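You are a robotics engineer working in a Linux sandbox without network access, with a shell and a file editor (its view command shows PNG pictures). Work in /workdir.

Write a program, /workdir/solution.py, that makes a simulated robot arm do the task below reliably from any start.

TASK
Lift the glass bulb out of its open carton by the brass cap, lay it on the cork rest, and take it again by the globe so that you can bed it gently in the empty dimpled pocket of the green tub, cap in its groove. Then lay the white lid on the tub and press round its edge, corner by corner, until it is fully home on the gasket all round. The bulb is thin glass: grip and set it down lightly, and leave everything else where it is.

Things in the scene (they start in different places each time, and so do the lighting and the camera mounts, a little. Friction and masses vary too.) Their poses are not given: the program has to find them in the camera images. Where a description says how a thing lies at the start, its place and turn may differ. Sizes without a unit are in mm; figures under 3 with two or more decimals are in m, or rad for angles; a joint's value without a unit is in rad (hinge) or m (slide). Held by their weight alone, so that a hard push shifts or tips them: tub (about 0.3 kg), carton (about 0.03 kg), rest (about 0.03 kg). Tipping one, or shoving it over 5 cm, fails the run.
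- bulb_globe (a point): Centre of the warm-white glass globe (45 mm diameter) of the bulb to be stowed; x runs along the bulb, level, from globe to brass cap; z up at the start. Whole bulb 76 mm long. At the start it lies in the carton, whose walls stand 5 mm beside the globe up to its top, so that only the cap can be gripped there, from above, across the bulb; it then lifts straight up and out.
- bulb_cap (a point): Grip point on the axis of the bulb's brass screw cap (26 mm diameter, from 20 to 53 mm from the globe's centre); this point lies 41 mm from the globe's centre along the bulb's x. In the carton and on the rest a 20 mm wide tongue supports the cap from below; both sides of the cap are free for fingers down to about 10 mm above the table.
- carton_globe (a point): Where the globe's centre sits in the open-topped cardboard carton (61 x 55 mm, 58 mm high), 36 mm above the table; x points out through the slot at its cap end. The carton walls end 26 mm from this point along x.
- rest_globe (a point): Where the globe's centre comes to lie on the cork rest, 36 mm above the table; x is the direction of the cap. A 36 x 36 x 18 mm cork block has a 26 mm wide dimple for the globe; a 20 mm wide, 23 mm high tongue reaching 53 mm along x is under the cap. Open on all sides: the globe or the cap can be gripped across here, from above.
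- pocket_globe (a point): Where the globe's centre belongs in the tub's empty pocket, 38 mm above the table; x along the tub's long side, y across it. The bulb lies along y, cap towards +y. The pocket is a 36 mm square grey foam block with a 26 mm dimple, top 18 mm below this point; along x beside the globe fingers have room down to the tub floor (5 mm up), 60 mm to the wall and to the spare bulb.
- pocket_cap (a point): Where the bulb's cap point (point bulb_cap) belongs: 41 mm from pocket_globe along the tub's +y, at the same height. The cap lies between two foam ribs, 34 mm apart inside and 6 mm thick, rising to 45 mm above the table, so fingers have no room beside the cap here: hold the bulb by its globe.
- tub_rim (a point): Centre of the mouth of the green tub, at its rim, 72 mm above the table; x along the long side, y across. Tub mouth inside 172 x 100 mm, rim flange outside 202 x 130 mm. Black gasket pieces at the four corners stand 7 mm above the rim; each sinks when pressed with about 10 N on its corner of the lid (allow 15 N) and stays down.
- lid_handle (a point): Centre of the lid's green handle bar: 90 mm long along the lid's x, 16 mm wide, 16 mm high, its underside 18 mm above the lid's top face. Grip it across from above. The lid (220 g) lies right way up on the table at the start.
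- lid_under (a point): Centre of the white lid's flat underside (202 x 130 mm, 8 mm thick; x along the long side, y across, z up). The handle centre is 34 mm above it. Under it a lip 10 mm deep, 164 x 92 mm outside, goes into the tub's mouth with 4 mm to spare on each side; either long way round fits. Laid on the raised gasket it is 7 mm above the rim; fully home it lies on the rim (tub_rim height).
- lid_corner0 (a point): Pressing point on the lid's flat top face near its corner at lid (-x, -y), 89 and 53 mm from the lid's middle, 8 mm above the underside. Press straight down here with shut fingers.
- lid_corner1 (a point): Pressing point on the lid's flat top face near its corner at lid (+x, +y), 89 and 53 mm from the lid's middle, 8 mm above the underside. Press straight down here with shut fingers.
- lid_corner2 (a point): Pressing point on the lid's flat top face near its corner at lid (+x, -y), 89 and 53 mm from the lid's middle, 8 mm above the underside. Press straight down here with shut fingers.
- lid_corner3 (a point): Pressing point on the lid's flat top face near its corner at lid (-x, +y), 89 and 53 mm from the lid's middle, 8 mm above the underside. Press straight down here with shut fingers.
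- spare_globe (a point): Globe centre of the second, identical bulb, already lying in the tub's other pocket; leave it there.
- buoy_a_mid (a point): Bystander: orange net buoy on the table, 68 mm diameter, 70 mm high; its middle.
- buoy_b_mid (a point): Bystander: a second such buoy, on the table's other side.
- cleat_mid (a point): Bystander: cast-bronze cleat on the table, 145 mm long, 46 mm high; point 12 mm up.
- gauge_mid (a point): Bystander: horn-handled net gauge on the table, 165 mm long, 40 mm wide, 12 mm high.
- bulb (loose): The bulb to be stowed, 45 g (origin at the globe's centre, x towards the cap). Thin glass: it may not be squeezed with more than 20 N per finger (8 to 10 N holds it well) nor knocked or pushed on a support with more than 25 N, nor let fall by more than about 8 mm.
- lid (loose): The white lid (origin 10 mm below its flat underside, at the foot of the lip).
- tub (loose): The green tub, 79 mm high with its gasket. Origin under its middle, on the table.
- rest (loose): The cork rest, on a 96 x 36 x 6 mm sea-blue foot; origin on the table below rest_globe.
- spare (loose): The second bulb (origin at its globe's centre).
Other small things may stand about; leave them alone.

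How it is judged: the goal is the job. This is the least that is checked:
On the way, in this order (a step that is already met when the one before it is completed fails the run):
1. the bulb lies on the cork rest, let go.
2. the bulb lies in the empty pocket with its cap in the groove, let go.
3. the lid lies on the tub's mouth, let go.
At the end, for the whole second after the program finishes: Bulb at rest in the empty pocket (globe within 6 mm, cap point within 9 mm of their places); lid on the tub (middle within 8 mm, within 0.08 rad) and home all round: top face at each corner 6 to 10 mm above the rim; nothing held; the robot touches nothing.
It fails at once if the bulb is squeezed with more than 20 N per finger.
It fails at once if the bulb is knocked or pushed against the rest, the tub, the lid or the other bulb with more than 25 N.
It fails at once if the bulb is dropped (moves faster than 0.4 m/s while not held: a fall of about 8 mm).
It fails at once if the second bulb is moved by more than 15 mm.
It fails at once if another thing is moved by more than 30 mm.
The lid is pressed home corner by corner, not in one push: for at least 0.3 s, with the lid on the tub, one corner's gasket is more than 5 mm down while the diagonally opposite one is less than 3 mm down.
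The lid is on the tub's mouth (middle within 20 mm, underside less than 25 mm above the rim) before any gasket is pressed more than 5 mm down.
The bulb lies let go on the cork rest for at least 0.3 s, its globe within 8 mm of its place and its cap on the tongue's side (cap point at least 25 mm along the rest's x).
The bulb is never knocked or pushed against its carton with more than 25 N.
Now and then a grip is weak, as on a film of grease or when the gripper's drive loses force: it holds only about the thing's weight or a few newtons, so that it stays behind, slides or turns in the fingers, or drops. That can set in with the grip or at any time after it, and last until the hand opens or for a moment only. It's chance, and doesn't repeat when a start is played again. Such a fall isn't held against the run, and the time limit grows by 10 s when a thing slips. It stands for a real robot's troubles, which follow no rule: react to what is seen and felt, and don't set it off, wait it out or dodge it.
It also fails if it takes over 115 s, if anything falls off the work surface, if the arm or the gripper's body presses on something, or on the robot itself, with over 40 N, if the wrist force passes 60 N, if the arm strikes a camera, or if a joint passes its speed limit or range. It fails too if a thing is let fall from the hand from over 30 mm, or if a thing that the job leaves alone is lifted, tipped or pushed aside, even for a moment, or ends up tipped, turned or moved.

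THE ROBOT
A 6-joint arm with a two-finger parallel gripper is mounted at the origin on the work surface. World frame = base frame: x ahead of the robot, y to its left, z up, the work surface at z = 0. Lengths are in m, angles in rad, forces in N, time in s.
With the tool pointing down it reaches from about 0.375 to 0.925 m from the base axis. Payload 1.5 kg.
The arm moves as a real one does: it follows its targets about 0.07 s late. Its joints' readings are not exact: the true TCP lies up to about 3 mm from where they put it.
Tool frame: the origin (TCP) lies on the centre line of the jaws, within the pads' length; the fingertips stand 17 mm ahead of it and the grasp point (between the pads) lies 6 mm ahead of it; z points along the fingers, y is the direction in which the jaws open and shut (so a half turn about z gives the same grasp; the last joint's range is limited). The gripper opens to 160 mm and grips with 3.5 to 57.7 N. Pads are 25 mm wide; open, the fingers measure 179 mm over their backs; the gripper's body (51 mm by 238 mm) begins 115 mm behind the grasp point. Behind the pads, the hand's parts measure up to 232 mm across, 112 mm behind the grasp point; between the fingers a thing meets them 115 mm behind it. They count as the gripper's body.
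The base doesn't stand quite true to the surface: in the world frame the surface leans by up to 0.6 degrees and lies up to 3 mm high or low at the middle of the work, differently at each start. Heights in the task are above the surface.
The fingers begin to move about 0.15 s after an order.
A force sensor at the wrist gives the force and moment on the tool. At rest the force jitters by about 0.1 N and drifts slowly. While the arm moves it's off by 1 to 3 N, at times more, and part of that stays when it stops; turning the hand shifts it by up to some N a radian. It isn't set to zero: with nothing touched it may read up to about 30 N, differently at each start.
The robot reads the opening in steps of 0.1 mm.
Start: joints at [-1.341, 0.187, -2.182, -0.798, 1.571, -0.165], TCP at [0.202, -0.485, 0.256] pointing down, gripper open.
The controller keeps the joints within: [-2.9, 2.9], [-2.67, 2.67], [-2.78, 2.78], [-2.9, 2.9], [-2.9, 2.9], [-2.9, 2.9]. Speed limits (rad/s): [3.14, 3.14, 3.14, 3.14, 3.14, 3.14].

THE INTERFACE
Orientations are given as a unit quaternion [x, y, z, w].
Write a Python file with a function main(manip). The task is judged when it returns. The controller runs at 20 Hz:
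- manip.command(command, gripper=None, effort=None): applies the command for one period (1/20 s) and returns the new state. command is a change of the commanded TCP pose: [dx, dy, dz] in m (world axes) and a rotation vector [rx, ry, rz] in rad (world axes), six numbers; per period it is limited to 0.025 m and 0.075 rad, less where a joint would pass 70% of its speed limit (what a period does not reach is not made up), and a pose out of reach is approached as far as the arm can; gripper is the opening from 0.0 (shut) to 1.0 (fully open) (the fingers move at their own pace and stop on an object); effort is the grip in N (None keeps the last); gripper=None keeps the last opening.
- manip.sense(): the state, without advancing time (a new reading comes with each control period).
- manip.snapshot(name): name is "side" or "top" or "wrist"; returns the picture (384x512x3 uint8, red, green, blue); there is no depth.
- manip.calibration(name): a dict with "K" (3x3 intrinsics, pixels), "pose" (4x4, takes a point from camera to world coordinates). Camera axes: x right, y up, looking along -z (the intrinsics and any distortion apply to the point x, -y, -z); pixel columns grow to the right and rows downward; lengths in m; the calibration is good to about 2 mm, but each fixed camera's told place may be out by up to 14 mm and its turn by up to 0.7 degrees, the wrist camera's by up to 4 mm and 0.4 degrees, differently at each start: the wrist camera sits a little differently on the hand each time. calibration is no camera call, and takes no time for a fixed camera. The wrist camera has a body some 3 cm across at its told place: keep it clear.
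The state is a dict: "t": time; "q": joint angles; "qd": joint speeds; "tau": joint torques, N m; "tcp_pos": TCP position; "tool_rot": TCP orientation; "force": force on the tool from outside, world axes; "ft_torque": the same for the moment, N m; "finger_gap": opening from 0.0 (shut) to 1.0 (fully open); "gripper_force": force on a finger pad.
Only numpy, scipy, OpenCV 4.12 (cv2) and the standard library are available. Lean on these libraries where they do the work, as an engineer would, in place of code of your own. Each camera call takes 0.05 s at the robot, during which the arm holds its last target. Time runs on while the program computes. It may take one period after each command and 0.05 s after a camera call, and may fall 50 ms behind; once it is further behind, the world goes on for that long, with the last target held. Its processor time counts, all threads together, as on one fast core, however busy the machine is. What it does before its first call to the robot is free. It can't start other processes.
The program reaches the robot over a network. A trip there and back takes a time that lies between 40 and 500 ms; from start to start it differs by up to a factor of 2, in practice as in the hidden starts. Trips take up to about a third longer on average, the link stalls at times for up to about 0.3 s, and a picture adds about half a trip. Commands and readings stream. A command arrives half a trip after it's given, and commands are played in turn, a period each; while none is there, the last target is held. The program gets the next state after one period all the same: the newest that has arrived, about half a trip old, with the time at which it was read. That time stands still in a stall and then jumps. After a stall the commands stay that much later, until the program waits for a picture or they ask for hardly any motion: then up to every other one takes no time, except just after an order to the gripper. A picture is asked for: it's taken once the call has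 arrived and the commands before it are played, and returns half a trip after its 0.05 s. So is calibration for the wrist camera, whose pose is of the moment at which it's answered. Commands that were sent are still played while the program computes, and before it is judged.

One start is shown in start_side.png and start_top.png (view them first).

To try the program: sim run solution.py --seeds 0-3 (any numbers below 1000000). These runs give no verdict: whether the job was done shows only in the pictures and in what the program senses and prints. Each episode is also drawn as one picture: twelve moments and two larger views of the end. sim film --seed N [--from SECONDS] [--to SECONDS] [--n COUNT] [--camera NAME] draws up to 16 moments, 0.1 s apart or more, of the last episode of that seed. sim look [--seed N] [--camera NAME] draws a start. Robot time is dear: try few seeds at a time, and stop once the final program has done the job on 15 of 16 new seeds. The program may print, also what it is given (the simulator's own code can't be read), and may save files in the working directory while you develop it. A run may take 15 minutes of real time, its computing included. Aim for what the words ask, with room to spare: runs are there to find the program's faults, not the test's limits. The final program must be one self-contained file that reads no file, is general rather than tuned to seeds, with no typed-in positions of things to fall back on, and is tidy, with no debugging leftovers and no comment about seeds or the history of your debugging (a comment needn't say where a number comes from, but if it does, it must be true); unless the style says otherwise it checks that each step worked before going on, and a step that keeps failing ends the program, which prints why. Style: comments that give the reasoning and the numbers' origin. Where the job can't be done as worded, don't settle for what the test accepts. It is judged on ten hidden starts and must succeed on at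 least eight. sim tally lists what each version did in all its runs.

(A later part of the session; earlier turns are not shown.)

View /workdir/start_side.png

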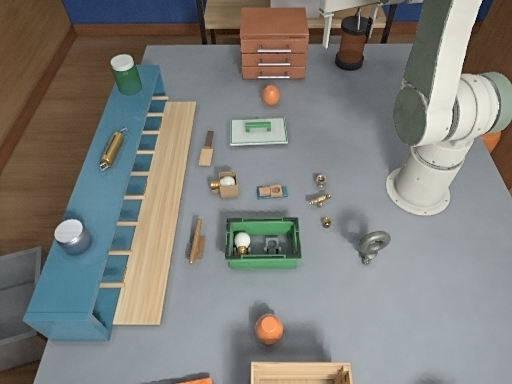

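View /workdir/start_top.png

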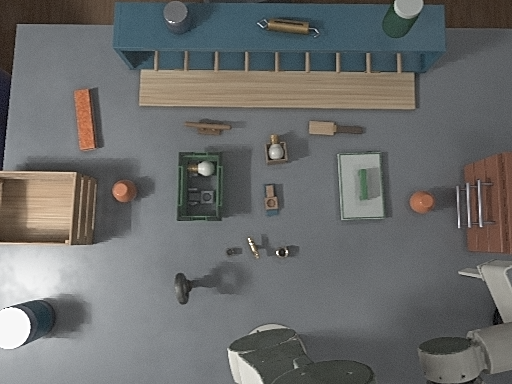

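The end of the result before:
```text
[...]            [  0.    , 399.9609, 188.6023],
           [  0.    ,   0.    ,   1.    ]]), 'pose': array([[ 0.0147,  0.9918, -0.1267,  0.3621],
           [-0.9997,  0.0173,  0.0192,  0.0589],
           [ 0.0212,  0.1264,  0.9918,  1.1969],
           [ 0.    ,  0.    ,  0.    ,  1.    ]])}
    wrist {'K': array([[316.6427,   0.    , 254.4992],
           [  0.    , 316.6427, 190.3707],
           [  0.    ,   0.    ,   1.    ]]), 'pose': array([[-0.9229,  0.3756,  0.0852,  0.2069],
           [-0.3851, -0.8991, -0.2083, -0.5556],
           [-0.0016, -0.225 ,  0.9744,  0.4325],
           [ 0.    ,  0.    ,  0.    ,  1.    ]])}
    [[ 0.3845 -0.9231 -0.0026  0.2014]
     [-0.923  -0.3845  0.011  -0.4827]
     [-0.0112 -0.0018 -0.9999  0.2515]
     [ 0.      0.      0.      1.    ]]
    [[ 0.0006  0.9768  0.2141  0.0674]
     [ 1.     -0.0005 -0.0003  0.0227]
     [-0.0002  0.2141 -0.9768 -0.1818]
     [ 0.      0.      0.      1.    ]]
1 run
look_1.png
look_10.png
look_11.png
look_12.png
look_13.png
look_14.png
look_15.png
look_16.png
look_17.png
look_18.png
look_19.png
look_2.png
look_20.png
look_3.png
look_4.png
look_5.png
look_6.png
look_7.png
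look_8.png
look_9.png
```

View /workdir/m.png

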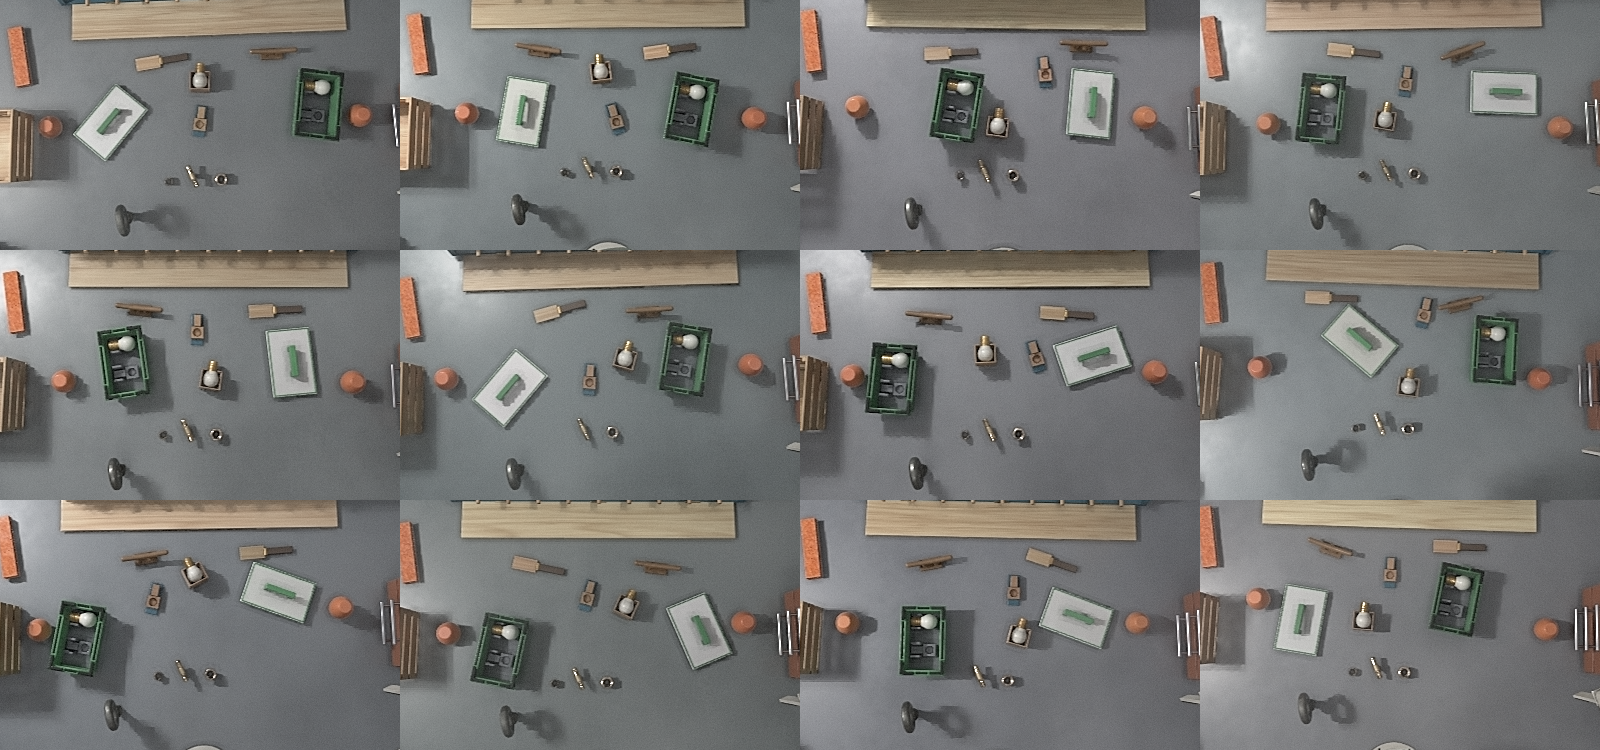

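```bash
cd /workdir; cat > e2.py <<'E'
import numpy as np, cv2, pickle, time
from scipy.spatial.transform import Rotation as R
np.set_printoptions(precision=4,suppress=True,linewidth=150)
def down(yaw): return R.from_euler('z',yaw)*R.from_euler('x',np.pi)
def main(m):
    log=[];pics=[]
    s=m.sense(); 
    top=m.snapshot('top'); ct=m.calibration('top')
    pics.append(('top',top,ct,s,None)); pics.append(('side',m.snapshot('side'),m.calibration('side'),s,None))
    def bp(u,v,z):
        K=ct['K'];P=ct['pose'];d=P[:3,:3]@np.array([(u-K[0,2])/K[0,0],-(v-K[1,2])/K[1,1],-1]);return P[:3,3]+d*(z-P[2,3])/d[2]
    tub=bp(165,181,.072);car=bp(291,161,.036);rest=bp(293,221,.02);lid=bp(378,189,.018)
    print(tub,car,rest,lid)
    st=dict(p=np.array(s['tcp_pos']),r=R.from_quat(s['tool_rot']))
    def step(p,r,g=None):
        s=m.command(np.r_[p-st['p'],(r*st['r'].inv()).as_rotvec()],g); st['p']=p;st['r']=r
        log.append((p,r.as_quat(),s)); return s
    def go(p,yaw,g=None,v=.3,hold=6):
        p=np.array(p,float);p0=st['p'];r0=st['r'];rv=(down(yaw)*r0.inv()).as_rotvec()
        n=int(max(np.linalg.norm(p-p0)/v*1.57,np.linalg.norm(rv)/1.2*1.57,.4)*20)+1
        for i in range(1,n+1):
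            a=.5-.5*np.cos(np.pi*i/n); step(p0+a*(p-p0),R.from_rotvec(a*rv)*r0,g)
        for i in range(hold): step(st['p'],st['r'])
    def snap(n):
        t0=m.sense()['t'];im=m.snapshot('wrist');t1=m.sense()['t'];c=m.calibration('wrist');s=m.sense()
        pics.append((n,im,c,s,(st['p'],st['r'].as_quat())))
        print(n,t0,t1,s['t'],s['tcp_pos']-st['p'],(R.from_quat(s['tool_rot'])*st['r'].inv()).as_rotvec(),s['force'],s['finger_gap'])
    snap('start')
    go([lid[0],lid[1],.25],0);snap('lidhi')
    go([lid[0],lid[1],.12],.8);snap('lid')
    go([car[0],car[1],.2],0);snap('carhi')
    go([car[0],car[1],.1],0,.4);snap('car')
    go([car[0],car[1],.1],-.7,.16,hold=15);snap('car2')
    go([rest[0],rest[1],.08],0,1.,hold=20);snap('rest')
    go([rest[0],rest[1],.08],1.57);snap('rest90')
    go([rest[0],rest[1],.18],-1.57);snap('rest-90')
    go([tub[0],tub[1],.16],0);snap('tub0')
    go([tub[0],tub[1],.16],1.57);snap('tub90')
    go([tub[0],tub[1],.16],-1.57);snap('tub-90')
    go([.52,.06,.16],0,0.);
    go([.52,.06,.035],0,0.);snap('shut')
    f0=np.array(m.sense()['force'])
    for i in range(200):
        s=step(st['p']-[0,0,.0002],st['r'])
        if s['force'][2]-f0[2]>12: break
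    for i in range(20): s=step(st['p'],st['r'])
    go([.52,.06,.1],0)
    pickle.dump((log,pics),open('d/e2.pkl','wb'))
E
sim run e2.py --seeds 1; python3 -c "
import pickle,cv2,numpy as np
np.set_printoptions(precision=4,suppress=True,linewidth=150)
log,pics=pickle.load(open('d/e2.pkl','rb'))
for p,q,s in log[-75:-5]: print(round(s['t'],2),p,s['tcp_pos'],s['force'])
im=[p[1][...,::-1] for p in pics[3:]]
cv2.imwrite('m.png',np.vstack([np.hstack(im[i:i+3]) for i in (0,3,6,9)]))
"
```

View /workdir/m.png

```text
seed 1: ran (45.42 s)
  peaks (forces smoothed over 0.04 s; joint_speed as a share of its limit): {'wrist_N': 36.45, 'joint_speed': 0.48}
  printed:
    [0.5228 0.3059 0.072 ] [ 0.5943 -0.0543  0.036 ] [ 0.418  -0.0626  0.02  ] [ 0.5176 -0.3171  0.018 ]
    start 0.4667 0.7667 0.925 [ 0. -0.  0.] [-0.0001 -0.      0.    ] [  1.8958 -11.7969  -5.4033] 1.0003250812703177
    lidhi 3.1167 3.4083 3.575 [ 0.0004 -0.0019  0.0039] [-0.0016 -0.0108  0.0001] [ 3.3982 -7.9681 -5.385 ] 1.0003250812703177
    lid 4.9167 5.2167 5.3667 [ 0.0006 -0.002   0.0042] [ 0.0066 -0.0093  0.0001] [ 1.599  -5.4912 -5.1154] 1.0003250812703177
    carhi 7.1833 7.4667 7.6583 [ 0.0004 -0.0019  0.0041] [-0.0018 -0.0112  0.    ] [ 2.9206 -8.0706 -5.2136] 1.0003250812703177
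    car 8.4917 8.7917 8.9583 [ 0.0013 -0.0022  0.0055] [-0.0026 -0.0141 -0.    ] [ 3.0456 -7.8377 -5.3932] 0.3999937484371093
    car2 10.6583 10.975 11.1333 [ 0.0004 -0.0019  0.0039] [-0.0086 -0.0071  0.    ] [  3.2236 -10.4049  -5.1069] 0.1601337834458615
    rest 13.0917 13.4 13.55 [ 0.0005 -0.0019  0.004 ] [-0.0018 -0.0112  0.0001] [ 3.4033 -7.8811 -5.2826] 1.0003250812703177
    rest90 15.9417 16.2583 16.4083 [ 0.0005 -0.002   0.004 ] [ 0.0113 -0.0019 -0.    ] [-1.4428 -5.3285 -5.1818] 1.0003250812703177
    rest-90 20.8583 21.1667 21.3333 [ 0.0005 -0.0019  0.0042] [-0.0113  0.0015  0.    ] [  0.6742 -12.4668  -5.3179] 1.0003250812703177
    tub0 23.7417 24.0333 24.2 [ 0.0002 -0.0019  0.0038] [-0.0021 -0.0107  0.0004] [ 3.2857 -7.9469 -5.2556] 1.0003250812703177
    tub90 26.6083 27.0083 27.1583 [ 0.0005 -0.0019  0.004 ] [ 0.0112 -0.0018  0.0001] [-1.0716 -5.2711 -5.4991] 1.0003250812703177
    tub-90 31.6083 31.925 32.0583 [ 0.0005 -0.0019  0.004 ] [-0.0112  0.0019 -0.    ] [  0.6319 -12.5965  -5.2813] 1.0003250812703177
    shut 35.4583 35.7833 35.9333 [ 0.0016 -0.0019  0.0053] [-0.0019 -0.0144  0.0002] [ 3.3001 -7.9139 -5.0376] 0.002725681420355089
seed 1 drawn, picture: /workdir/pics/film_2_1.png
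1 run
40.24 [0.52   0.06   0.0178] [0.5206 0.058  0.0232] [ 3.4488 -7.8019 -5.0695]
40.27 [0.52   0.06   0.0176] [0.5205 0.058  0.023 ] [ 3.389  -8.0903 -5.0494]
40.33 [0.52   0.06   0.0174] [0.5205 0.058  0.0227] [ 3.1587 -7.9324 -5.1304]
40.39 [0.52   0.06   0.0172] [0.5205 0.058  0.0225] [ 3.2074 -7.8579 -4.894 ]
40.43 [0.52  0.06  0.017] [0.5205 0.058  0.0223] [ 3.3254 -7.8872 -5.0561]
40.49 [0.52   0.06   0.0168] [0.5205 0.058  0.0221] [ 3.2378 -7.8714 -5.1327]
40.53 [0.52   0.06   0.0166] [0.5205 0.058  0.0219] [ 3.1279 -7.82   -5.0344]
40.58 [0.52   0.06   0.0164] [0.5205 0.058  0.0218] [ 3.1589 -8.0036 -5.2524]
40.63 [0.52   0.06   0.0162] [0.5205 0.058  0.0215] [ 3.2603 -7.9378 -5.0197]
40.68 [0.52  0.06  0.016] [0.5205 0.058  0.0213] [ 3.2582 -7.9613 -5.0453]
40.73 [0.52   0.06   0.0158] [0.5205 0.058  0.0211] [ 3.3394 -8.0777 -5.1109]
40.78 [0.52   0.06   0.0156] [0.5205 0.058  0.0209] [ 3.2507 -7.8199 -4.9128]
40.83 [0.52   0.06   0.0154] [0.5205 0.058  0.0207] [ 3.2812 -7.7021 -5.0818]
40.88 [0.52   0.06   0.0152] [0.5205 0.058  0.0205] [ 3.1166 -7.8021 -4.826 ]
40.94 [0.52  0.06  0.015] [0.5205 0.058  0.0203] [ 3.2781 -7.9467 -4.844 ]
40.98 [0.52   0.06   0.0148] [0.5205 0.058  0.0202] [ 3.4982 -7.7648 -4.7755]
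41.03 [0.52   0.06   0.0146] [0.5205 0.058  0.0199] [ 3.5564 -8.0107 -4.9903]
41.08 [0.52   0.06   0.0144] [0.5205 0.058  0.0197] [ 3.4991 -7.996  -5.0308]
41.12 [0.52   0.06   0.0142] [0.5205 0.058  0.0196] [ 3.578  -7.859  -4.8835]
41.19 [0.52  0.06  0.014] [0.5205 0.058  0.0193] [ 3.4776 -7.8487 -5.1092]
41.22 [0.52   0.06   0.0138] [0.5205 0.058  0.0192] [ 3.5546 -7.9664 -5.1722]
41.27 [0.52   0.06   0.0136] [0.5205 0.058  0.019 ] [ 3.3793 -7.844  -4.9282]
41.33 [0.52   0.06   0.0134] [0.5205 0.058  0.0187] [ 3.3079 -7.8258 -4.8705]
41.38 [0.52   0.06   0.0132] [0.5205 0.058  0.0185] [ 3.174  -8.0074 -4.7967]
41.43 [0.52  0.06  0.013] [0.5205 0.058  0.0183] [ 3.1532 -7.7765 -4.9983]
41.48 [0.52   0.06   0.0128] [0.5205 0.058  0.0181] [ 3.1359 -8.0294 -4.8051]
41.52 [0.52   0.06   0.0126] [0.5205 0.058  0.018 ] [ 3.2073 -7.9372 -4.9457]
41.59 [0.52   0.06   0.0124] [0.5205 0.058  0.0177] [ 3.2496 -7.9283 -5.0106]
41.63 [0.52   0.06   0.0122] [0.5205 0.058  0.0175] [ 3.4279 -7.9762 -5.1269]
41.69 [0.52  0.06  0.012] [0.5205 0.058  0.0173] [ 3.0769 -7.8062 -4.9595]
41.73 [0.52   0.06   0.0118] [0.5205 0.058  0.0172] [ 3.2657 -7.8119 -4.8619]
41.78 [0.52   0.06   0.0116] [0.5205 0.058  0.0169] [ 3.1358 -7.8952 -4.734 ]
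41.83 [0.52   0.06   0.0114] [0.5205 0.058  0.0167] [ 3.2692 -7.8911 -4.8643]
41.89 [0.52   0.06   0.0112] [0.5205 0.058  0.0165] [ 3.1651 -8.0507 -4.8296]
41.91 [0.52  0.06  0.011] [0.5205 0.058  0.0164] [ 3.1036 -8.0153 -4.8134]
41.98 [0.52   0.06   0.0108] [0.5205 0.058  0.0163] [ 0.5307 -7.9017  0.06  ]
42.03 [0.52   0.06   0.0106] [0.5205 0.058  0.0163] [-1.0127 -7.7495  3.1552]
42.08 [0.52   0.06   0.0104] [0.5205 0.058  0.0163] [-2.8276 -7.7921  6.3216]
42.13 [0.52   0.06   0.0102] [0.5205 0.058  0.0163] [-4.4749 -7.7052  9.0542]
42.17 [0.52   0.06   0.0102] [0.5205 0.058  0.0163] [-5.68   -7.7686 11.2234]
42.24 [0.52   0.06   0.0102] [0.5205 0.058  0.0163] [-8.0424 -7.6531 14.8727]
42.28 [0.52   0.06   0.0102] [0.5205 0.058  0.0163] [-9.2139 -7.6439 17.3221]
42.33 [0.52   0.06   0.0102] [0.5205 0.058  0.0162] [-10.6405  -7.4934  19.5458]
42.38 [0.52   0.06   0.0102] [0.5205 0.058  0.0162] [-12.4352  -7.6179  22.5326]
42.43 [0.52   0.06   0.0102] [0.5205 0.058  0.0162] [-14.2399  -7.4607  25.7699]
42.48 [0.52   0.06   0.0102] [0.5205 0.058  0.0162] [-14.7816  -7.3841  26.7758]
42.52 [0.52   0.06   0.0102] [0.5205 0.058  0.0162] [-14.9177  -7.327   26.6109]
42.59 [0.52   0.06   0.0102] [0.5205 0.058  0.0162] [-15.0161  -7.3154  26.6798]
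42.63 [0.52   0.06   0.0102] [0.5205 0.058  0.0162] [-14.9667  -7.5308  26.6249]
42.68 [0.52   0.06   0.0102] [0.5205 0.058  0.0162] [-14.9685  -7.3632  26.5296]
42.73 [0.52   0.06   0.0102] [0.5205 0.058  0.0162] [-15.0651  -7.2639  26.6108]
42.78 [0.52   0.06   0.0102] [0.5205 0.058  0.0162] [-14.8613  -7.6103  26.3985]
42.84 [0.52   0.06   0.0102] [0.5205 0.058  0.0162] [-14.8781  -7.3457  26.6354]
42.88 [0.52   0.06   0.0102] [0.5205 0.058  0.0162] [-14.9439  -7.4971  26.455 ]
42.92 [0.52   0.06   0.0102] [0.5205 0.058  0.0162] [-14.986   -7.5709  26.7043]
42.99 [0.52   0.06   0.0102] [0.5205 0.058  0.0162] [-15.1052  -7.4299  26.5799]
43.03 [0.52   0.06   0.0102] [0.5205 0.058  0.0162] [-14.978   -7.3643  26.5947]
43.08 [0.52   0.06   0.0102] [0.5205 0.058  0.0162] [-14.9187  -7.3721  26.6093]
43.13 [0.52   0.06   0.0102] [0.5205 0.058  0.0162] [-14.9291  -7.5021  26.5699]
43.17 [0.52   0.06   0.0124] [0.5205 0.058  0.0162] [-14.9539  -7.2668  26.6459]
43.23 [0.52   0.06   0.0188] [0.5205 0.058  0.0162] [-14.952   -7.3383  26.638 ]
43.28 [0.52   0.06   0.0287] [0.5205 0.058  0.0162] [-15.0935  -7.2697  26.6549]
43.31 [0.52   0.06   0.0412] [0.5205 0.058  0.0162] [-14.9846  -7.4605  26.5533]
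43.38 [0.52   0.06   0.0551] [0.5205 0.058  0.0162] [-13.3797  -7.5497  23.975 ]
43.41 [0.52  0.06  0.069] [0.5205 0.058  0.0163] [-4.0563 -7.7572  8.6499]
43.48 [0.52   0.06   0.0815] [0.5184 0.0576 0.0197] [ 2.4302 -8.5408 -8.5842]
43.53 [0.52   0.06   0.0914] [0.5178 0.0582 0.0284] [ 1.489  -6.9767 -7.7859]
43.58 [0.52   0.06   0.0978] [0.5182 0.0582 0.0389] [ 2.7146 -7.5017 -6.3122]
43.62 [0.52 0.06 0.1 ] [0.519  0.0578 0.0536] [ 3.8472 -8.6589 -5.1782]
43.68 [0.52 0.06 0.1 ] [0.5203 0.0581 0.0716] [ 3.0225 -8.7209 -3.6968]
```

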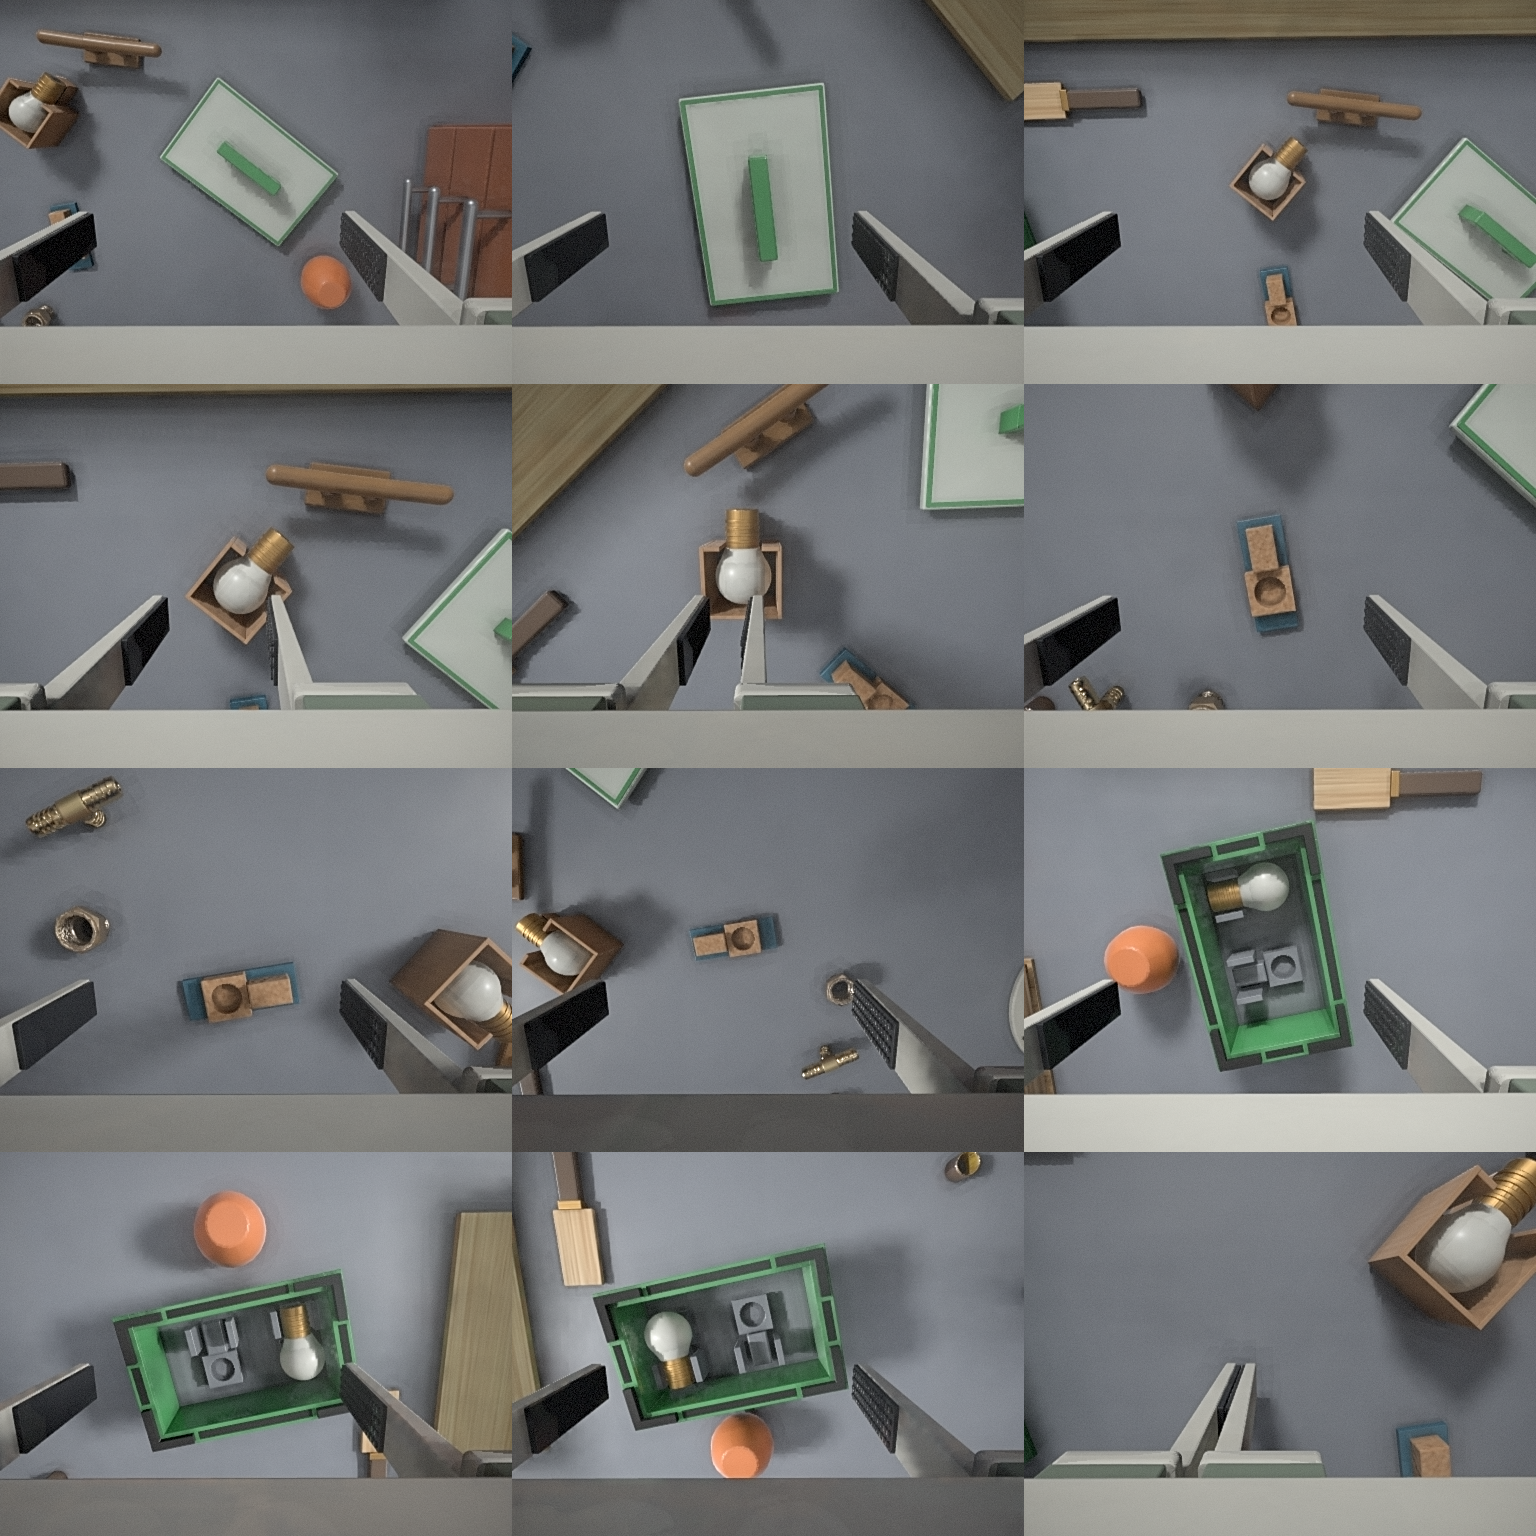

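```bash
cd /workdir; python3 -c "
import pickle,cv2,numpy as np
from scipy.spatial.transform import Rotation as R
np.set_printoptions(precision=4,suppress=True,linewidth=170)
log,pics=pickle.load(open('d/e2.pkl','rb'))
P={p[0]:p for p in pics}
def z(n,x,y,w,h,k): return cv2.resize(P[n][1][y:y+h,x:x+w,::-1],None,fx=k,fy=k,interpolation=cv2.INTER_CUBIC)
cv2.imwrite('m.png',np.vstack([np.hstack([z('tub90',105,110,260,200,3),z('tub-90',75,85,260,200,3)]),np.hstack([z('car2',165,115,130,130,4),z('rest',180,125,130,130,4),z('rest90',175,165,130,130,4)])]))
cv2.imwrite('m2.png',np.vstack([np.hstack([z('rest',10,200,100,100,5),z('rest',325,200,100,100,5),z('shut',170,200,100,100,5)]),np.hstack([z('lid',160,75,100,100,5),z('lid',200,150,125,125,4),z('lid',240,220,100,100,5)])]))
for p,q,s in log[:125:2]: print(round(s['t'],2),p,s['tcp_pos']-p,(R.from_quat(s['tool_rot'])*R.from_quat(q).inv()).as_rotvec(),s['force'],s['q'])
print([(round(s['t'],2),round(s['finger_gap'],3)) for p,q,s in log if 7.6<s['t']<13])
"
```

View /workdir/m.png

View /workdir/m2.png

```text
0.96 [ 0.202  -0.4824  0.2515] [-0.0005 -0.0003  0.    ] [-0.0001 -0.     -0.002 ] [  1.9251 -11.7369  -5.4337] [-1.3413  0.1925 -2.1815 -0.7919  1.5708 -0.1652]
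1.05 [ 0.2063 -0.4801  0.2514] [-0.0048 -0.0026  0.0001] [ 0.0001  0.0001 -0.018 ] [  2.0034 -11.9593  -5.5056] [-1.3413  0.1925 -2.1815 -0.7919  1.5708 -0.1652]
1.16 [ 0.2147 -0.4757  0.2514] [-0.0133 -0.007   0.0001] [ 0.0002  0.0004 -0.0492] [  1.5106 -12.0667  -5.5451] [-1.3412  0.1925 -2.1815 -0.7919  1.5707 -0.1655]
1.27 [ 0.2272 -0.4692  0.2513] [-0.0224 -0.0126  0.0013] [-0.0026  0.     -0.0819] [  1.4168 -11.7537  -5.3596] [-1.3343  0.1908 -2.1816 -0.7936  1.5704 -0.1721]
1.35 [ 0.2432 -0.4608  0.2513] [-0.033  -0.0194  0.003 ] [-0.0064 -0.0017 -0.1237] [  2.1844 -11.9673  -4.8207] [-1.3237  0.1882 -2.1822 -0.7963  1.5711 -0.1794]
1.47 [ 0.2624 -0.4507  0.2512] [-0.0405 -0.0233  0.0036] [-0.0076 -0.0021 -0.151 ] [  1.9858 -11.18    -6.0338] [-1.2987  0.1853 -2.1856 -0.7985  1.5709 -0.1985]
1.57 [ 0.2843 -0.4393  0.2511] [-0.0474 -0.0268  0.0039] [-0.0077 -0.0028 -0.1773] [  1.5988 -11.3233  -5.7822] [-1.2668  0.1836 -2.188  -0.8005  1.5713 -0.2216]
1.68 [ 0.3082 -0.4268  0.251 ] [-0.0516 -0.0289  0.0041] [-0.0074 -0.0036 -0.1931] [  1.0343 -11.2484  -5.4164] [-1.2243  0.1836 -2.1885 -0.8018  1.5717 -0.2523]
1.77 [ 0.3335 -0.4135  0.2509] [-0.056  -0.0305  0.0041] [-0.0066 -0.0043 -0.2087] [  1.6212 -10.7905  -5.5133] [-1.1785  0.1849 -2.1875 -0.8027  1.5723 -0.285 ]
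1.86 [ 0.3595 -0.3999  0.2507] [-0.0629 -0.0338  0.004 ] [-0.0056 -0.0046 -0.2337] [  2.391  -10.4139  -3.4546] [-1.1367  0.1891 -2.183  -0.8027  1.5726 -0.315 ]
1.97 [ 0.3855 -0.3862  0.2506] [-0.0619 -0.0336  0.0043] [-0.0058 -0.0061 -0.2308] [ 2.7637 -9.5698 -5.1207] [-1.0788  0.1982 -2.1721 -0.8027  1.5732 -0.3568]
2.07 [ 0.4109 -0.373   0.2505] [-0.0635 -0.0347  0.0045] [-0.006  -0.007  -0.2366] [  1.5744 -10.7395  -5.3024] [-1.0283  0.209  -2.1584 -0.8017  1.5733 -0.3946]
2.17 [ 0.4348 -0.3605  0.2504] [-0.0613 -0.0333  0.0043] [-0.0045 -0.0079 -0.2287] [ 3.8927 -9.211  -6.0569] [-0.9733  0.2238 -2.1394 -0.7979  1.5743 -0.4364]
2.27 [ 0.4566 -0.349   0.2503] [-0.0573 -0.0311  0.0042] [-0.0035 -0.0085 -0.214 ] [ 4.4048 -9.3407 -4.7469] [-0.9199  0.2414 -2.1161 -0.7928  1.5749 -0.479 ]
2.37 [ 0.4758 -0.339   0.2502] [-0.0518 -0.0281  0.004 ] [-0.0027 -0.0088 -0.1936] [ 4.1788 -8.6999 -4.9801] [-0.8702  0.2607 -2.0899 -0.7864  1.5753 -0.5212]
2.47 [ 0.4919 -0.3306  0.2501] [-0.0449 -0.0244  0.0038] [-0.0018 -0.0092 -0.1678] [ 3.8023 -9.1688 -5.4149] [-0.8252  0.2806 -2.062  -0.7789  1.5758 -0.5616]
2.57 [ 0.5043 -0.324   0.2501] [-0.0367 -0.02    0.0036] [-0.0011 -0.0094 -0.1375] [ 3.8679 -8.0243 -6.0989] [-0.7859  0.3001 -2.0343 -0.7709  1.5762 -0.5989]
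2.67 [ 0.5128 -0.3196  0.25  ] [-0.0275 -0.015   0.0034] [-0.0007 -0.0096 -0.1033] [ 3.8824 -7.9109 -4.4071] [-0.7532  0.3179 -2.0084 -0.763   1.5765 -0.6318]
2.77 [ 0.5171 -0.3174  0.25  ] [-0.0165 -0.0094  0.0033] [-0.0004 -0.0098 -0.0627] [ 3.5498 -7.7325 -4.7286] [-0.7258  0.334  -1.9841 -0.7551  1.5767 -0.6611]
2.87 [ 0.5176 -0.3171  0.25  ] [-0.0077 -0.0053  0.0035] [-0.0009 -0.0104 -0.0305] [ 3.961  -7.2085 -5.4292] [-0.7099  0.3442 -1.968  -0.75    1.5767 -0.6794]
2.95 [ 0.5176 -0.3171  0.25  ] [-0.0023 -0.0028  0.0036] [-0.0013 -0.0107 -0.0104] [ 3.3691 -7.8076 -5.3374] [-0.7008  0.3502 -1.9583 -0.7468  1.5767 -0.6904]
3.07 [ 0.5176 -0.3171  0.25  ] [ 0.0004 -0.0017  0.0037] [-0.0015 -0.0108 -0.0002] [ 3.552  -7.7599 -5.2441] [-0.6965  0.3532 -1.9532 -0.7449  1.5766 -0.6963]
3.62 [ 0.5176 -0.3171  0.2493] [ 0.0004 -0.0019  0.0046] [-0.0016 -0.0109 -0.0043] [ 3.3883 -7.8377 -5.4151] [-0.6967  0.3532 -1.9528 -0.7446  1.5766 -0.6968]
3.72 [ 0.5176 -0.3171  0.2436] [ 0.0004 -0.0019  0.0103] [-0.0015 -0.011  -0.0395] [ 3.236  -7.9121 -5.39  ] [-0.6967  0.3532 -1.9528 -0.7446  1.5765 -0.6968]
3.81 [ 0.5176 -0.3171  0.2326] [ 0.0005 -0.0019  0.0213] [-0.0011 -0.011  -0.1038] [ 3.1164 -7.7041 -5.5107] [-0.6967  0.3532 -1.9528 -0.7446  1.5765 -0.6996]
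3.92 [ 0.5176 -0.3171  0.2175] [ 0.0017 -0.0028  0.0351] [-0.0033 -0.0152 -0.1738] [ 2.7827 -7.9407 -4.7542] [-0.6967  0.3577 -1.955  -0.7563  1.5768 -0.7229]
4.02 [ 0.5176 -0.3171  0.1995] [ 0.002  -0.0029  0.0459] [-0.0029 -0.0164 -0.2365] [ 3.0716 -7.3771 -4.7179] [-0.6966  0.3709 -1.9641 -0.7794  1.5773 -0.7711]
4.12 [ 0.5176 -0.3171  0.1801] [ 0.0017 -0.0025  0.0514] [-0.0008 -0.0148 -0.2746] [ 3.5296 -7.4944 -4.2511] [-0.6967  0.3955 -1.9797 -0.8173  1.5779 -0.8519]
4.22 [ 0.5176 -0.3171  0.1613] [ 0.0017 -0.0024  0.0515] [ 0.001  -0.0137 -0.2792] [ 3.2398 -7.488  -5.4941] [-0.697   0.4314 -1.9985 -0.8701  1.5789 -0.9639]
4.32 [ 0.5176 -0.3171  0.1445] [ 0.0016 -0.0023  0.0505] [ 0.0027 -0.0125 -0.2765] [ 3.4934 -6.9961 -5.4831] [-0.6973  0.4673 -2.0139 -0.9195  1.5797 -1.0702]
4.41 [ 0.5176 -0.3171  0.1313] [ 0.0014 -0.0022  0.0454] [ 0.0043 -0.011  -0.2497] [ 2.0777 -6.131  -4.2833] [-0.6977  0.5057 -2.0273 -0.9691  1.5803 -1.1785]
4.52 [ 0.5176 -0.3171  0.1229] [ 0.0012 -0.0021  0.0335] [ 0.006  -0.0093 -0.1821] [ 2.7844 -5.7073 -5.2542] [-0.6981  0.5502 -2.0392 -1.0228  1.581  -1.2981]
4.62 [ 0.5176 -0.3171  0.12  ] [ 0.001  -0.0019  0.0195] [ 0.0073 -0.0079 -0.1013] [ 2.8866 -5.8977 -5.8173] [-0.6983  0.5884 -2.0468 -1.0662  1.5814 -1.397 ]
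4.72 [ 0.5176 -0.3171  0.12  ] [ 0.0008 -0.0018  0.0093] [ 0.0082 -0.007  -0.0419] [ 2.0473 -6.0023 -6.1458] [-0.6984  0.6121 -2.0503 -1.0919  1.5816 -1.4565]
4.83 [ 0.5176 -0.3171  0.12  ] [ 0.0007 -0.0018  0.003 ] [ 0.0089 -0.0064 -0.0062] [ 1.8022 -5.4021 -6.4513] [-0.6985  0.6267 -2.0521 -1.1072  1.5817 -1.4924]
4.92 [ 0.5176 -0.3171  0.12  ] [ 0.001  -0.002   0.0032] [ 0.0074 -0.0082 -0.0002] [ 1.3746 -5.4887 -5.3912] [-0.6985  0.6271 -2.0527 -1.1105  1.5817 -1.4983]
5.47 [ 0.5185 -0.3142  0.1209] [-0.0003 -0.0049  0.0033] [ 0.0066 -0.0093  0.0089] [ 1.4633 -5.4762 -5.2394] [-0.699   0.6246 -2.0548 -1.1114  1.5818 -1.4991]
5.59 [ 0.5209 -0.3057  0.1235] [-0.0028 -0.0133  0.0007] [ 0.0065 -0.0093  0.0347] [ 1.6953 -5.5479 -5.3257] [-0.699   0.6246 -2.0549 -1.1114  1.5818 -1.4991]
5.68 [ 0.5249 -0.292   0.1276] [-0.007  -0.0265 -0.0032] [ 0.006  -0.0089  0.0671] [ 1.0995 -6.712  -5.8747] [-0.6983  0.6232 -2.0562 -1.1113  1.5812 -1.489 ]
5.78 [ 0.5303 -0.2736  0.1332] [-0.0105 -0.039  -0.0068] [ 0.0053 -0.0101  0.1033] [ 1.1579 -5.8523 -5.8367] [-0.6889  0.6169 -2.0613 -1.1112  1.5815 -1.4598]
5.88 [ 0.5368 -0.2514  0.14  ] [-0.0138 -0.0507 -0.01  ] [ 0.004  -0.0107  0.1364] [ 0.804  -7.5623 -6.0525] [-0.6716  0.6054 -2.0693 -1.109   1.581  -1.4079]
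5.97 [ 0.5441 -0.2263  0.1476] [-0.0165 -0.0602 -0.0131] [ 0.0045 -0.0115  0.1682] [ 0.8185 -6.4736 -5.8955] [-0.6465  0.5901 -2.0793 -1.1042  1.5818 -1.3383]
6.08 [ 0.5519 -0.1994  0.1558] [-0.0183 -0.0667 -0.0149] [ 0.0036 -0.012   0.1882] [ 2.2142 -7.4882 -4.683 ] [-0.6124  0.5697 -2.0905 -1.0962  1.5813 -1.2424]
6.18 [ 0.56   -0.1719  0.1642] [-0.0186 -0.068  -0.0152] [ 0.0028 -0.0126  0.1939] [ 2.2026 -6.3951 -5.172 ] [-0.5679  0.5449 -2.1008 -1.0831  1.5807 -1.1199]
6.28 [ 0.5678 -0.1451  0.1724] [-0.0187 -0.0684 -0.0153] [ 0.002  -0.0131  0.1966] [ 2.6621 -6.7081 -5.4387] [-0.5219  0.5214 -2.1066 -1.0667  1.58   -0.9948]
6.38 [ 0.5751 -0.12    0.18  ] [-0.0179 -0.0659 -0.0144] [ 0.0012 -0.0136  0.1906] [ 2.2919 -6.418  -5.6804] [-0.4732  0.4989 -2.1078 -1.0467  1.5791 -0.8637]
6.47 [ 0.5816 -0.0978  0.1868] [-0.0185 -0.0648 -0.0147] [ 0.0013 -0.0126  0.1898] [ 2.6399 -6.6871 -6.0448] [-0.4321  0.4817 -2.1065 -1.0276  1.5782 -0.7542]
6.56 [ 0.5869 -0.0794  0.1924] [-0.017  -0.0588 -0.0131] [ 0.0008 -0.0124  0.1732] [ 2.6913 -6.2301 -5.0202] [-0.3883  0.4655 -2.1    -1.0053  1.5772 -0.6379]
6.68 [ 0.5909 -0.0656  0.1965] [-0.012  -0.0425 -0.0079] [ 0.0001 -0.0131  0.1254] [ 2.3076 -7.8682 -5.2811] [-0.334   0.4482 -2.0859 -0.9753  1.5759 -0.494 ]
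6.79 [ 0.5934 -0.0572  0.1991] [-0.0082 -0.0292 -0.0039] [-0.0003 -0.0132  0.0865] [ 2.8302 -6.9525 -5.9965] [-0.2948  0.4379 -2.0723 -0.9519  1.5749 -0.39  ]
6.88 [ 0.5943 -0.0543  0.2   ] [-0.0048 -0.0177 -0.0004] [-0.0004 -0.0132  0.0526] [ 3.7167 -6.9622 -5.4005] [-0.269   0.4321 -2.0616 -0.9357  1.5742 -0.3216]
6.97 [ 0.5943 -0.0543  0.2   ] [-0.0021 -0.0084  0.0024] [-0.0005 -0.0133  0.0248] [ 2.8807 -6.7311 -4.5942] [-0.2522  0.4288 -2.054  -0.9249  1.5738 -0.277 ]
7.07 [ 0.5943 -0.0543  0.2   ] [-0.0003 -0.0022  0.0043] [-0.0007 -0.0131  0.0065] [ 3.6529 -7.2655 -5.1857] [-0.241   0.4269 -2.0485 -0.9175  1.5733 -0.2475]
7.18 [ 0.5943 -0.0543  0.2   ] [-0.0001 -0.0019  0.0043] [-0.0019 -0.0117  0.0004] [ 2.8326 -8.4211 -5.79  ] [-0.2399  0.4271 -2.0467 -0.9148  1.5717 -0.2403]
7.73 [ 0.5943 -0.0543  0.1921] [ 0.0005 -0.0019  0.012 ] [-0.0017 -0.0112  0.0001] [ 3.179  -7.7607 -5.2724] [-0.2396  0.4287 -2.0447 -0.9139  1.5718 -0.2397]
7.85 [ 0.5943 -0.0543  0.1708] [ 0.0005 -0.0019  0.0333] [-0.0017 -0.0112  0.0001] [ 3.0361 -7.801  -5.1768] [-0.2396  0.4288 -2.0446 -0.9139  1.5718 -0.2397]
7.94 [ 0.5943 -0.0543  0.1429] [ 0.0027 -0.0023  0.0599] [-0.0032 -0.0177  0.0004] [ 3.8214 -8.0191 -2.258 ] [-0.2394  0.4351 -2.0455 -0.9278  1.5718 -0.2397]
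8.04 [ 0.5943 -0.0543  0.1173] [ 0.0042 -0.0027  0.0722] [-0.0045 -0.0227  0.0003] [ 2.8128 -7.5874 -3.1955] [-0.2394  0.4668 -2.0573 -0.9764  1.5718 -0.2397]
8.16 [ 0.5943 -0.0543  0.102 ] [ 0.0024 -0.0024  0.0542] [-0.0028 -0.0154 -0.    ] [ 4.7314 -8.3557 -5.3077] [-0.2397  0.5388 -2.0798 -1.0634  1.5718 -0.2397]
8.26 [ 0.5943 -0.0543  0.1   ] [ 0.0007 -0.0018  0.0284] [-0.001  -0.0092  0.0002] [ 3.3881 -7.785  -5.4837] [-0.2395  0.6027 -2.0929 -1.134   1.572  -0.2397]
8.36 [ 0.5943 -0.0543  0.1   ] [-0.001  -0.0018  0.0064] [ 0.0002 -0.0031 -0.0004] [ 2.8341 -8.1554 -7.8826] [-0.2401  0.6549 -2.0989 -1.1859  1.5717 -0.2397]
8.43 [ 0.5943 -0.0543  0.1   ] [-0.0021 -0.0014 -0.0007] [ 0.0012  0.0007 -0.0002] [ 2.9444 -7.6962 -8.2941] [-0.2398  0.6708 -2.1007 -1.1997  1.5718 -0.2397]
9.0 [ 0.5943 -0.0543  0.1   ] [ 0.0013 -0.0022  0.0054] [-0.0025 -0.014   0.0048] [ 3.2601 -7.9329 -5.2033] [-0.2397  0.6627 -2.1013 -1.2074  1.5717 -0.2397]
[(7.71, 1.0), (7.73, 1.0), (7.78, 1.0), (7.85, 1.0), (7.9, 1.0), (7.94, 1.0), (8.0, 0.979), (8.04, 0.94), (8.1, 0.873), (8.16, 0.801), (8.18, 0.769), (8.26, 0.675), (8.31, 0.611), (8.36, 0.548), (8.4, 0.495), (8.43, 0.463), (8.49, 0.416), (9.0, 0.4), (9.07, 0.4), (9.12, 0.4), (9.16, 0.4), (9.18, 0.4), (9.26, 0.4), (9.32, 0.373), (9.36, 0.331), (9.42, 0.262), (9.46, 0.211), (9.51, 0.178), (9.55, 0.168), (9.61, 0.162), (9.66, 0.161), (9.71, 0.16), (9.77, 0.16), (9.8, 0.16), (9.86, 0.16), (9.92, 0.16), (9.96, 0.16), (10.01, 0.16), (10.03, 0.16), (10.12, 0.16), (10.16, 0.16), (10.22, 0.16), (10.27, 0.16), (10.31, 0.16), (10.37, 0.16), (10.41, 0.16), (10.45, 0.16), (10.51, 0.16), (10.55, 0.16), (10.61, 0.16), (10.66, 0.16), (11.19, 0.16), (11.22, 0.16), (11.29, 0.16), (11.34, 0.16), (11.39, 0.16), (11.44, 0.16), (11.48, 0.181), (11.55, 0.248), (11.57, 0.277), (11.62, 0.339), (11.7, 0.433), (11.74, 0.486), (11.79, 0.549), (11.84, 0.613), (11.9, 0.686), (11.93, 0.718), (12.0, 0.814), (12.03, 0.845), (12.08, 0.919), (12.14, 0.975), (12.2, 0.993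), (12.24, 0.997), (12.28, 0.998), (12.34, 1.0), (12.39, 1.0), (12.44, 1.0), (12.49, 1.0), (12.54, 1.0), (12.59, 1.0), (12.62, 1.0), (12.7, 1.0), (12.74, 1.0), (12.8, 1.0), (12.84, 1.0), (12.89, 1.0), (12.93, 1.0), (12.99, 1.0)]
```

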